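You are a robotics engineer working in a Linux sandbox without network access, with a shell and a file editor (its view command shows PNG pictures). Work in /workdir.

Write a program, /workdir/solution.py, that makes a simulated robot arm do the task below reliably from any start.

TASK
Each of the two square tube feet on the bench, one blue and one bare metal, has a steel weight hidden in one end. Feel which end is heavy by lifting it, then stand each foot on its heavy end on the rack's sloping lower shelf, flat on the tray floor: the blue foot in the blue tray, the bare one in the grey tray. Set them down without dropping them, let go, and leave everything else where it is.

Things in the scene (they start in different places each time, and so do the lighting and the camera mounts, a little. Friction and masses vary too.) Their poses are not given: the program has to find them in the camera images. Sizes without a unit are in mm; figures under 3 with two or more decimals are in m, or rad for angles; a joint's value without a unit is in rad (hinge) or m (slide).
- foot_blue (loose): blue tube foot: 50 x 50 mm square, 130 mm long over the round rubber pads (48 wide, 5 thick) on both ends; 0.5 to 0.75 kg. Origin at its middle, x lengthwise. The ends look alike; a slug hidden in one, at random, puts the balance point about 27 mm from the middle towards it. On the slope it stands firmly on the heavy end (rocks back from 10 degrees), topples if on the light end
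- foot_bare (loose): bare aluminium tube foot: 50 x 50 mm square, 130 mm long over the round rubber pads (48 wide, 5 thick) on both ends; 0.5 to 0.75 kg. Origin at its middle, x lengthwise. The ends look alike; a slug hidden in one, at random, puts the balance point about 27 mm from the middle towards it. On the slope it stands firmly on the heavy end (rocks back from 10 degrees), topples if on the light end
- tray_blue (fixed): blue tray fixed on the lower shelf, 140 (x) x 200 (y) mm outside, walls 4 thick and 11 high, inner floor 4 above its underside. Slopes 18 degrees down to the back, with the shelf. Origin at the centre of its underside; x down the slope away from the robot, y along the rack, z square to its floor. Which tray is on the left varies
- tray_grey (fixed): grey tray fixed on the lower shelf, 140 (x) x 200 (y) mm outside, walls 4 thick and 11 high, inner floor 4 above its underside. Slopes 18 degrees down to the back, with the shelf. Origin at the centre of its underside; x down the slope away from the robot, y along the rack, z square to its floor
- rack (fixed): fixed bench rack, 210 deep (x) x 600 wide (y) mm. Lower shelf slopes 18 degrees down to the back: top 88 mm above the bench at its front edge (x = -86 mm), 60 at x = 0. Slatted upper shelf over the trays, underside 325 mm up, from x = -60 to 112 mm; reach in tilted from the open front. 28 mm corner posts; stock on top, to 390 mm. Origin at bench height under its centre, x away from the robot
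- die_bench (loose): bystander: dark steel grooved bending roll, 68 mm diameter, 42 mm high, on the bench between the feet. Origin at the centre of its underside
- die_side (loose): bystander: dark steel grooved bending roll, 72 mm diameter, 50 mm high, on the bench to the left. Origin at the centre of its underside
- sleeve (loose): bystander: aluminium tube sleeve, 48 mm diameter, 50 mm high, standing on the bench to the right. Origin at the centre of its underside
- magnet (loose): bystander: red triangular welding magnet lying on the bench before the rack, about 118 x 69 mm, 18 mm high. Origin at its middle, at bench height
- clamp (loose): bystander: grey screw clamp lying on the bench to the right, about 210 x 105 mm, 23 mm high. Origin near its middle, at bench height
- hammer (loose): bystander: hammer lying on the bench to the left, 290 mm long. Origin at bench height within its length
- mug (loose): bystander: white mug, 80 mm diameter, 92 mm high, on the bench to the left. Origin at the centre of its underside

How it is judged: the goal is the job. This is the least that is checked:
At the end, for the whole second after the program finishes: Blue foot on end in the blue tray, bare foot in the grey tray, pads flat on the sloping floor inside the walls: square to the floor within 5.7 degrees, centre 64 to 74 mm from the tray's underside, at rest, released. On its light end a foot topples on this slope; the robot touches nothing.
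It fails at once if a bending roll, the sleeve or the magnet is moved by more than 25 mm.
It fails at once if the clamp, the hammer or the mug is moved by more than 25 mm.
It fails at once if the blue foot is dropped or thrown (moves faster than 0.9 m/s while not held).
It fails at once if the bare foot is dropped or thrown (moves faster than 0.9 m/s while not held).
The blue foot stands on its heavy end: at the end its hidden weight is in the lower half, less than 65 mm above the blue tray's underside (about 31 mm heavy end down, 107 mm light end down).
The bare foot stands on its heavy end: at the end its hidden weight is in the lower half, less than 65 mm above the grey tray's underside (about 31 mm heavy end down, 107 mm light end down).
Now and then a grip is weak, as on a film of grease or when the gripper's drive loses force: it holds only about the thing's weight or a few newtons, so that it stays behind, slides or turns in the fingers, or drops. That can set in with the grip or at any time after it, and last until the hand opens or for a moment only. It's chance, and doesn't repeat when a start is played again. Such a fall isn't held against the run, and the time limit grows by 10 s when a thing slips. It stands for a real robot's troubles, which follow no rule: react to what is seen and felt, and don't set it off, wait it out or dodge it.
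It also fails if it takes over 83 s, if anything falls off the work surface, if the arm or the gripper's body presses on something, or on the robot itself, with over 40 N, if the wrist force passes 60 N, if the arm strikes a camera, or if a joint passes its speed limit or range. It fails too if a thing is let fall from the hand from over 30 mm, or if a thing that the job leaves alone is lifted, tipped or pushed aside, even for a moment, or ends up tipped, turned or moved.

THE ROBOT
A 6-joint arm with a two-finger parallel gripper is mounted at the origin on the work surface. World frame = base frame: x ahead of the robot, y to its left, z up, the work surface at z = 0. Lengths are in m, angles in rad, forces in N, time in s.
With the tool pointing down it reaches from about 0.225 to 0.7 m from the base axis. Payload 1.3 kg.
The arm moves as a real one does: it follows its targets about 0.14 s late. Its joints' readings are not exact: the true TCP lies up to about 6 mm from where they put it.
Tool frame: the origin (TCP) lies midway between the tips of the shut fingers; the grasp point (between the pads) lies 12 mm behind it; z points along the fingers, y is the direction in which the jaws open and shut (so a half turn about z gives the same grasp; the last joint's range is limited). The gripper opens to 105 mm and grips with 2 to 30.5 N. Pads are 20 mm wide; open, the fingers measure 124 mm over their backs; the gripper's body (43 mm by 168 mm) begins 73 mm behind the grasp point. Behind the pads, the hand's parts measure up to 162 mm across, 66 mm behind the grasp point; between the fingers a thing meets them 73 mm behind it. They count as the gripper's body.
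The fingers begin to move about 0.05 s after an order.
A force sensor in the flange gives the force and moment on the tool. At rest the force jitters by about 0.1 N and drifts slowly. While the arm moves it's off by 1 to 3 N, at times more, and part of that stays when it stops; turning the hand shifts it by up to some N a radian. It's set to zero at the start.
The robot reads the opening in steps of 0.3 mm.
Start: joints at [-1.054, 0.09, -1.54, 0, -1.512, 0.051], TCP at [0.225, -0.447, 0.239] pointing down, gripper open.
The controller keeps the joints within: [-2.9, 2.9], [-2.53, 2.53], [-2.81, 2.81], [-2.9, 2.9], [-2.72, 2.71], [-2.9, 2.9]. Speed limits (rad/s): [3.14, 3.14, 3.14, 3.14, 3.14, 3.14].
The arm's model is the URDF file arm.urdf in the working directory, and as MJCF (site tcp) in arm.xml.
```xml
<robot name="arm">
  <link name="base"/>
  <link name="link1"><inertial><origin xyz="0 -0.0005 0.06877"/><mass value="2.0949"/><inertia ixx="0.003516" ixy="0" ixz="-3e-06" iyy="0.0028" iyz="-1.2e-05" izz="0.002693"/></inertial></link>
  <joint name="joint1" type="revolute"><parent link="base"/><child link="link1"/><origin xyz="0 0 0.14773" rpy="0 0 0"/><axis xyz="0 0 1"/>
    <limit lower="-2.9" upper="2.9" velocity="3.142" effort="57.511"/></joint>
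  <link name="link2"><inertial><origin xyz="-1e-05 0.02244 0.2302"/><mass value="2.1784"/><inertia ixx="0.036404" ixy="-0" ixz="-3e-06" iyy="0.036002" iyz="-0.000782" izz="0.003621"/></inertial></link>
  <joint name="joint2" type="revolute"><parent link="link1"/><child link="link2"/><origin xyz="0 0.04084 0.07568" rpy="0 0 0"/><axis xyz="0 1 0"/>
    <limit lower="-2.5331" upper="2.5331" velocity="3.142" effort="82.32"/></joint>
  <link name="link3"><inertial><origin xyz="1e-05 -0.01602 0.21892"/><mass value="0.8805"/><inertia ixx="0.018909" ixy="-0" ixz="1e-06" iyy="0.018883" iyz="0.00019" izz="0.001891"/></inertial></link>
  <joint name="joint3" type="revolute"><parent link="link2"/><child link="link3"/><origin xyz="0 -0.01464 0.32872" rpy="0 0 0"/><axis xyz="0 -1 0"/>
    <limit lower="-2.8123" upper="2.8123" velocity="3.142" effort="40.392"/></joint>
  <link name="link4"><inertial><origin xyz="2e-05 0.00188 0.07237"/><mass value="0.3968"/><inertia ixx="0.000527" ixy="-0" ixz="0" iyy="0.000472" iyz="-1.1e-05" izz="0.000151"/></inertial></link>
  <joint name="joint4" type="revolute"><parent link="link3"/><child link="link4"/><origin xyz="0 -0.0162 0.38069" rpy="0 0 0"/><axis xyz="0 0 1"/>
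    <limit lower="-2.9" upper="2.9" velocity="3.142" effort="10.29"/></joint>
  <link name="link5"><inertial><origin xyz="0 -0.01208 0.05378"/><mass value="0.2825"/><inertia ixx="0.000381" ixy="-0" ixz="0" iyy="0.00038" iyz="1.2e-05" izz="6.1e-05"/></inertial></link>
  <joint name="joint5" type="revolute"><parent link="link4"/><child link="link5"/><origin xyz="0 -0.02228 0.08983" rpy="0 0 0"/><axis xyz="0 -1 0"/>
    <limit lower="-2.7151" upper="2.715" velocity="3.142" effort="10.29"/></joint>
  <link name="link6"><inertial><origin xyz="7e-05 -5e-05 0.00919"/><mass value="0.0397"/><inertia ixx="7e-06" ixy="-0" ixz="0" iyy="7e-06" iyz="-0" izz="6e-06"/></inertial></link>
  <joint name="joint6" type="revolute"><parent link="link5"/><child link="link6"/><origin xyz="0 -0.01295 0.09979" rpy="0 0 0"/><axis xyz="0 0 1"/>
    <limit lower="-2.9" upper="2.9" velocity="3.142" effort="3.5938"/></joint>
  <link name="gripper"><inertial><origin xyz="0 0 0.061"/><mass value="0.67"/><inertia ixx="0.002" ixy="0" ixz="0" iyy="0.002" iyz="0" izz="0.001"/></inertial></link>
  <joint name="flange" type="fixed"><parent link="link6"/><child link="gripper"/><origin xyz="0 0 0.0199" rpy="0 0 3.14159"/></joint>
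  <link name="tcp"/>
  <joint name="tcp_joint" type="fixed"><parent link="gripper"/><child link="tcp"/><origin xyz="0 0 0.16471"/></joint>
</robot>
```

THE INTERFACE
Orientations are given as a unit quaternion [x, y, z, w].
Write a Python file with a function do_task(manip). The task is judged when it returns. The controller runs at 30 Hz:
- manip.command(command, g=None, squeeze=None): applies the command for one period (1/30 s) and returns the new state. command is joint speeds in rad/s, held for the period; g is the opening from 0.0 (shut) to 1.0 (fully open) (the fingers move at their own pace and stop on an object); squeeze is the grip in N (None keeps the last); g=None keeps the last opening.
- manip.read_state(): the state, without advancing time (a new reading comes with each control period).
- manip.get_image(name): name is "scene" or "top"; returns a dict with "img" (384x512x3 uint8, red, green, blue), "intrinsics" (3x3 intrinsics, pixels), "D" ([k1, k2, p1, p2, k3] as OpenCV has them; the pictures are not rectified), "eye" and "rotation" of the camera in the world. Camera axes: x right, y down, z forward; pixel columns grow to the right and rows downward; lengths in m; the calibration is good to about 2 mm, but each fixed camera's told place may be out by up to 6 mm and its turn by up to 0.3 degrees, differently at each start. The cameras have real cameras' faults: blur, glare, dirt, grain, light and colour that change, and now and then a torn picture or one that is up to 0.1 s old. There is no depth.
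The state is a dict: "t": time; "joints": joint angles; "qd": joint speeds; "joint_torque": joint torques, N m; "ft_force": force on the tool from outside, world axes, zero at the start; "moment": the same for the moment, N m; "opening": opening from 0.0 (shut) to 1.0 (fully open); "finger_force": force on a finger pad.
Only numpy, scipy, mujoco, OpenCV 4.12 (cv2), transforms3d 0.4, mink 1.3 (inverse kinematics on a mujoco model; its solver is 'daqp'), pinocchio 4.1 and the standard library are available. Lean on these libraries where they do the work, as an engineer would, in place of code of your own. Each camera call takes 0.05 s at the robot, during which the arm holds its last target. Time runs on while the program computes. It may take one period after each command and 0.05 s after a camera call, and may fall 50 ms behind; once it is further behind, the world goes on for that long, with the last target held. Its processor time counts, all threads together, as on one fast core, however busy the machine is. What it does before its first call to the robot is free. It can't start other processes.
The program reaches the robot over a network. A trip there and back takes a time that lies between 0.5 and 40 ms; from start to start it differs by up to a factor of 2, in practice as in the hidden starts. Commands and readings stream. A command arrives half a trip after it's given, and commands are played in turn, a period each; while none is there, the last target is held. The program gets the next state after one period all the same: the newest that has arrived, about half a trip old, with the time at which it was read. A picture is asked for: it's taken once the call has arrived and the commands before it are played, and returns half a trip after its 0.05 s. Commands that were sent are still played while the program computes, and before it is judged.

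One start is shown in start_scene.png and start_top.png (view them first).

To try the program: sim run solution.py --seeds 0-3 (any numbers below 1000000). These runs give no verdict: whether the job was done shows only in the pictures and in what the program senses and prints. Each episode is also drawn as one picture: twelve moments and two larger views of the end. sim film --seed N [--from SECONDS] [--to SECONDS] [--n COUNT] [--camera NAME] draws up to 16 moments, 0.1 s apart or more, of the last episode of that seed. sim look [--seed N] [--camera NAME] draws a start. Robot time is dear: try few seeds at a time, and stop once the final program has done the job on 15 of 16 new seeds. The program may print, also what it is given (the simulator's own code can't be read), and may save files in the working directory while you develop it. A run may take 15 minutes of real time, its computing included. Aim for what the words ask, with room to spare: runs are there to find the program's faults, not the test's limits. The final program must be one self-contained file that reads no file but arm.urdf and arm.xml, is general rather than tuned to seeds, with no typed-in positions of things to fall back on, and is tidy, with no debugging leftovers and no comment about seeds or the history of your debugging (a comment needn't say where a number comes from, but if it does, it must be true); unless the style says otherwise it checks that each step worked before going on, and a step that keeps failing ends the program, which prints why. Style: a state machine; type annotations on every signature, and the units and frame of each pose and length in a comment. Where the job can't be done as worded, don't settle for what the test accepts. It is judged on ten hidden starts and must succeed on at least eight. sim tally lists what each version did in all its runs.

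View /workdir/start_scene.png

View /workdir/start_top.png

```bash
cd /workdir; ls -la; cat arm.xml; sim --help; nproc; python -V
```

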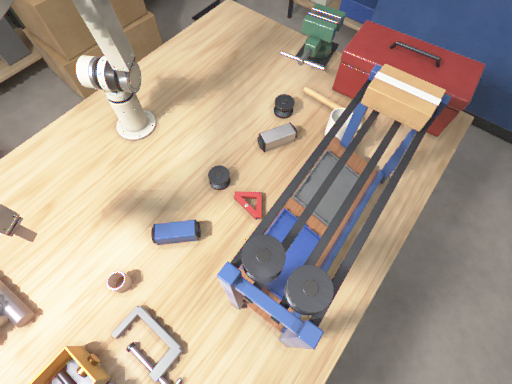

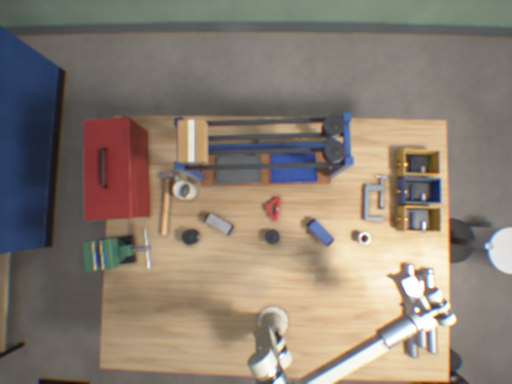

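```text
total 524
drwxr-xr-x  3 agent agent   4096 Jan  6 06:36 .
drwxr-xr-x 23 root  root    4096 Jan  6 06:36 ..
-rw-r--r--  1 agent agent   3019 Jan  1  1970 arm.urdf
-rw-r--r--  1 agent agent   2062 Jan  1  1970 arm.xml
drwxr-xr-x  2 agent agent   4096 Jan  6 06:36 pics
-rw-r--r--  1 agent agent 306789 Jan  1  1970 start_scene.png
-rw-r--r--  1 agent agent 208359 Jan  1  1970 start_top.png
<mujoco model="arm">
  <compiler angle="radian" eulerseq="XYZ"/>
  <worldbody>
    <body name="link1" pos="0 0 0.14773" euler="0 0 0">
      <joint name="joint1" axis="0 0 1" range="-2.9 2.9" armature="0.947"/>
      <inertial pos="0 -0.0005 0.06877" mass="2.0949" fullinertia="0.003516 0.0028 0.002693 0 -3e-06 -1.2e-05"/>
      <body name="link2" pos="0 0.04084 0.07568" euler="0 0 0">
        <joint name="joint2" axis="0 1 0" range="-2.5331 2.5331" armature="1.65"/>
        <inertial pos="-1e-05 0.02244 0.2302" mass="2.1784" fullinertia="0.036404 0.036002 0.003621 -0 -3e-06 -0.000782"/>
        <body name="link3" pos="0 -0.01464 0.32872" euler="0 0 0">
          <joint name="joint3" axis="0 -1 0" range="-2.8123 2.8123" armature="0.633"/>
          <inertial pos="1e-05 -0.01602 0.21892" mass="0.8805" fullinertia="0.018909 0.018883 0.001891 -0 1e-06 0.00019"/>
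          <body name="link4" pos="0 -0.0162 0.38069" euler="0 0 0">
            <joint name="joint4" axis="0 0 1" range="-2.9 2.9" armature="0.0417"/>
            <inertial pos="2e-05 0.00188 0.07237" mass="0.3968" fullinertia="0.000527 0.000472 0.000151 -0 0 -1.1e-05"/>
            <body name="link5" pos="0 -0.02228 0.08983" euler="0 0 0">
              <joint name="joint5" axis="0 -1 0" range="-2.7151 2.715" armature="0.0394"/>
              <inertial pos="0 -0.01208 0.05378" mass="0.2825" fullinertia="0.000381 0.00038 6.1e-05 -0 0 1.2e-05"/>
              <body name="link6" pos="0 -0.01295 0.09979" euler="0 0 0">
                <joint name="joint6" axis="0 0 1" range="-2.9 2.9" armature="0.00648"/>
                <inertial pos="7e-05 -5e-05 0.00919" mass="0.0397" fullinertia="7e-06 7e-06 6e-06 -0 0 -0"/>
                <body name="gripper" pos="0 0 0.0199" euler="0 0 3.14159">
                  <inertial pos="0 0 0.061" mass="0.67" diaginertia="0.002 0.002 0.001"/>
                  <site name="tcp" pos="0 0 0.16471"/>
                </body>
              </body>
            </body>
          </body>
        </body>
      </body>
    </body>
  </worldbody>
</mujoco>usage: sim [-h] {run,look,film,tally} ...

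positional arguments:
  {run,look,film,tally}

options:
  -h, --help            show this help message and exit
4
Python 3.13.15
```

```bash
cd /workdir; for c in run look film tally; do sim $c --help; done; ls pics
cat > probe.py <<'E'
import pickle, numpy as np, time, os
def do_task(manip):
    out={'s':manip.read_state()}
    for n in ('scene','top'):
        out[n]=[manip.get_image(n) for _ in range(4)]
    print(out['s'])
    for n in ('scene','top'):
        print({k:v for k,v in out[n][0].items() if k!='img'})
    os.makedirs('data',exist_ok=True)
    pickle.dump(out,open('data/p%d.pkl'%len(os.listdir('data')),'wb'))
E
sim run probe.py --seeds 0-0; ls data pics
```

```text
usage: sim run [-h] [--seeds SEEDS] [--film] program

positional arguments:
  program

options:
  -h, --help     show this help message and exit
  --seeds SEEDS
  --film
usage: sim look [-h] [--seed SEED] [--camera CAMERA]

options:
  -h, --help       show this help message and exit
  --seed SEED
  --camera CAMERA
usage: sim film [-h] [--seed SEED] [--from START] [--to STOP] [--n N]
                [--camera CAMERA]

options:
  -h, --help       show this help message and exit
  --seed SEED
  --from START
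  --to STOP
  --n N
  --camera CAMERA
usage: sim tally [-h] [program]

positional arguments:
  program

options:
  -h, --help  show this help message and exit
seed 0: ran (1.94 s)
  peaks (forces smoothed over 0.04 s; joint_speed as a share of its limit): {'wrist_N': 0.03, 'joint_speed': 0.0}
  printed:
    {'t': 0.0, 'joints': array([-1.05450973e+00,  9.09345575e-02, -1.54186041e+00,  1.20954859e-04,
           -1.51149655e+00,  5.04746441e-02]), 'qd': array([ 1.17654272e-03, -5.07673177e-04, -1.28189777e-03, -1.04898762e-03,
           -1.83227595e-03,  8.44720160e-06]), 'joint_torque': array([ 4.93883738e-03, -1.17501663e+01,  8.23462867e+00, -3.41074274e-01,
           -1.14221244e-02,  2.41182233e-03]), 'ft_force': array([0., 0., 0.]), 'moment': array([-7.97243999e-05, -1.12174778e-03,  6.78556896e-04]), 'finger_force': 0.0, 'opening': 1.0009137635636778}
    {'intrinsics': array([[294.144,   0.   , 255.5  ],
           [  0.   , 294.144, 191.5  ],
           [  0.   ,   0.   ,   1.   ]]), 'D': array([0., 0., 0., 0., 0.]), 'eye': array([ 0.76220821, -0.28810153,  0.86460588]), 'rotation': array([ 0.92777411,  0.29834043, -0.06853094, -0.21338158])}
    {'intrinsics': array([[267.2       ,   0.        , 264.41428571],
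           [  0.        , 267.2       , 198.35714286],
           [  0.        ,   0.        ,   1.        ]]), 'D': array([-0.0295,  0.    ,  0.    ,  0.    ,  0.    ]), 'eye': array([0.46623932, 0.01811964, 1.20582632]), 'rotation': array([-0.7040689 ,  0.70921104, -0.02638909,  0.02470424])}
1 run
data:
p0.pkl

pics:
```

```bash
cd /workdir; sim run probe.py --seeds 1-11 | grep -v -e "^ *{'t" | grep -E "seed|eye"; ls data pics; sim look --seed 1; sim look --seed 1 --camera foo; sim tally
```

```text
seed 1: ran (2.02 s)
           [  0.   ,   0.   ,   1.   ]]), 'D': array([0., 0., 0., 0., 0.]), 'eye': array([ 0.76500163, -0.3095153 ,  0.82623131]), 'rotation': array([ 0.9269552 ,  0.28317257, -0.06910963, -0.23620163])}
           [  0.        ,   0.        ,   1.        ]]), 'D': array([-0.0295,  0.    ,  0.    ,  0.    ,  0.    ]), 'eye': array([0.44873329, 0.02869219, 1.22688572]), 'rotation': array([-0.69932583,  0.71362283, -0.02847794,  0.0295778 ])}
seed 2: ran (2.02 s)
           [  0.   ,   0.   ,   1.   ]]), 'D': array([0., 0., 0., 0., 0.]), 'eye': array([ 0.78151653, -0.28194461,  0.85037513]), 'rotation': array([ 0.92586828,  0.30685712, -0.0736971 , -0.20778682])}
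           [  0.        ,   0.        ,   1.        ]]), 'D': array([-0.0295,  0.    ,  0.    ,  0.    ,  0.    ]), 'eye': array([0.46016269, 0.0456475 , 1.23219512]), 'rotation': array([ 0.71200734, -0.70099059,  0.03628858, -0.018463  ])}
seed 3: ran (2.02 s)
           [  0.   ,   0.   ,   1.   ]]), 'D': array([0., 0., 0., 0., 0.]), 'eye': array([ 0.78074036, -0.29738534,  0.85165002]), 'rotation': array([ 0.92568342,  0.30326106, -0.07157913, -0.21452123])}
           [  0.        ,   0.        ,   1.        ]]), 'D': array([-0.0295,  0.    ,  0.    ,  0.    ,  0.    ]), 'eye': array([0.47319241, 0.02884925, 1.23310545]), 'rotation': array([ 0.71505289, -0.69865217,  0.01337884, -0.02013721])}
seed 4: ran (2.02 s)
           [  0.   ,   0.   ,   1.   ]]), 'D': array([0., 0., 0., 0., 0.]), 'eye': array([ 0.7783117 , -0.27230246,  0.85129038]), 'rotation': array([ 0.91876363,  0.31484412, -0.08031205, -0.2242689 ])}
           [  0.        ,   0.        ,   1.        ]]), 'D': array([-0.0295,  0.    ,  0.    ,  0.    ,  0.    ]), 'eye': array([0.44978936, 0.01558929, 1.23027458]), 'rotation': array([ 0.71045076, -0.70239664,  0.02483128, -0.03580617])}
seed 5: ran (2.02 s)
           [  0.   ,   0.   ,   1.   ]]), 'D': array([0., 0., 0., 0., 0.]), 'eye': array([ 0.76853987, -0.30030638,  0.85047957]), 'rotation': array([ 0.93009608,  0.28730984, -0.06382079, -0.21977542])}
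           [  0.        ,   0.        ,   1.        ]]), 'D': array([-0.0295,  0.    ,  0.    ,  0.    ,  0.    ]), 'eye': array([0.45868658, 0.04053529, 1.21794744]), 'rotation': array([-0.7011383 ,  0.71217122, -0.03022691,  0.01742303])}
seed 6: ran (2.02 s)
           [  0.   ,   0.   ,   1.   ]]), 'D': array([0., 0., 0., 0., 0.]), 'eye': array([ 0.7638707, -0.2939001,  0.857147 ]), 'rotation': array([ 0.92870789,  0.28822133, -0.0676223 , -0.22328758])}
           [  0.        ,   0.        ,   1.        ]]), 'D': array([-0.0295,  0.    ,  0.    ,  0.    ,  0.    ]), 'eye': array([0.4858532 , 0.01453749, 1.22035633]), 'rotation': array([ 0.71133845, -0.70229111,  0.02053774, -0.01905257])}
seed 7: ran (2.02 s)
           [  0.   ,   0.   ,   1.   ]]), 'D': array([0., 0., 0., 0., 0.]), 'eye': array([ 0.75645719, -0.30528273,  0.82557016]), 'rotation': array([ 0.9363753 ,  0.26501452, -0.06980764, -0.21930686])}
           [  0.        ,   0.        ,   1.        ]]), 'D': array([-0.0295,  0.    ,  0.    ,  0.    ,  0.    ]), 'eye': array([0.44552958, 0.01926511, 1.21090196]), 'rotation': array([ 0.71670357, -0.69604303,  0.02453308, -0.03547135])}
seed 8: ran (2.02 s)
           [  0.   ,   0.   ,   1.   ]]), 'D': array([0., 0., 0., 0., 0.]), 'eye': array([ 0.79551479, -0.28888448,  0.82524597]), 'rotation': array([ 0.91207767,  0.33095281, -0.08577345, -0.22633487])}
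           [  0.        ,   0.        ,   1.        ]]), 'D': array([-0.0295,  0.    ,  0.    ,  0.    ,  0.    ]), 'eye': array([0.48068617, 0.03715609, 1.22276125]), 'rotation': array([ 0.71512255, -0.69834783,  0.02832104, -0.01039056])}
seed 9: ran (1.97 s)
           [  0.   ,   0.   ,   1.   ]]), 'D': array([0., 0., 0., 0., 0.]), 'eye': array([ 0.76975369, -0.28107334,  0.83732318]), 'rotation': array([ 0.928688  ,  0.28778023, -0.06685097, -0.22416975])}
           [  0.        ,   0.        ,   1.        ]]), 'D': array([-0.0295,  0.    ,  0.    ,  0.    ,  0.    ]), 'eye': array([0.45909922, 0.02799658, 1.2315777 ]), 'rotation': array([-0.69689863,  0.7160012 , -0.03019862,  0.02761561])}
seed 10: ran (1.96 s)
           [  0.   ,   0.   ,   1.   ]]), 'D': array([0., 0., 0., 0., 0.]), 'eye': array([ 0.76536514, -0.28319546,  0.84872121]), 'rotation': array([ 0.9357803 ,  0.27486706, -0.06022938, -0.21245178])}
           [  0.        ,   0.        ,   1.        ]]), 'D': array([-0.0295,  0.    ,  0.    ,  0.    ,  0.    ]), 'eye': array([0.48554003, 0.01897472, 1.23716949]), 'rotation': array([ 0.71561681, -0.69829373,  0.01386121, -0.00929052])}
seed 11: ran (1.97 s)
           [  0.   ,   0.   ,   1.   ]]), 'D': array([0., 0., 0., 0., 0.]), 'eye': array([ 0.75694475, -0.27168261,  0.84963959]), 'rotation': array([ 0.92226654,  0.31613172, -0.07286161, -0.2101817 ])}
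           [  0.        ,   0.        ,   1.        ]]), 'D': array([-0.0295,  0.    ,  0.    ,  0.    ,  0.    ]), 'eye': array([0.45569491, 0.02054951, 1.23744028]), 'rotation': array([-0.70427601,  0.70890447, -0.02167105,  0.0313068 ])}
data:
p0.pkl
p1.pkl
p10.pkl
p11.pkl
p2.pkl
p3.pkl
p4.pkl
p5.pkl
p6.pkl
p7.pkl
p8.pkl
p9.pkl

pics:
picture: /workdir/pics/look_1.png
version 1, probe.py: 12 runs, on seeds 0-11; peak wrist force 0 N, highest fall 0 mm, largest shift of a thing to be left alone 0 mm
The program as it stands hasn't run.
refused: cameras: scene, top
```

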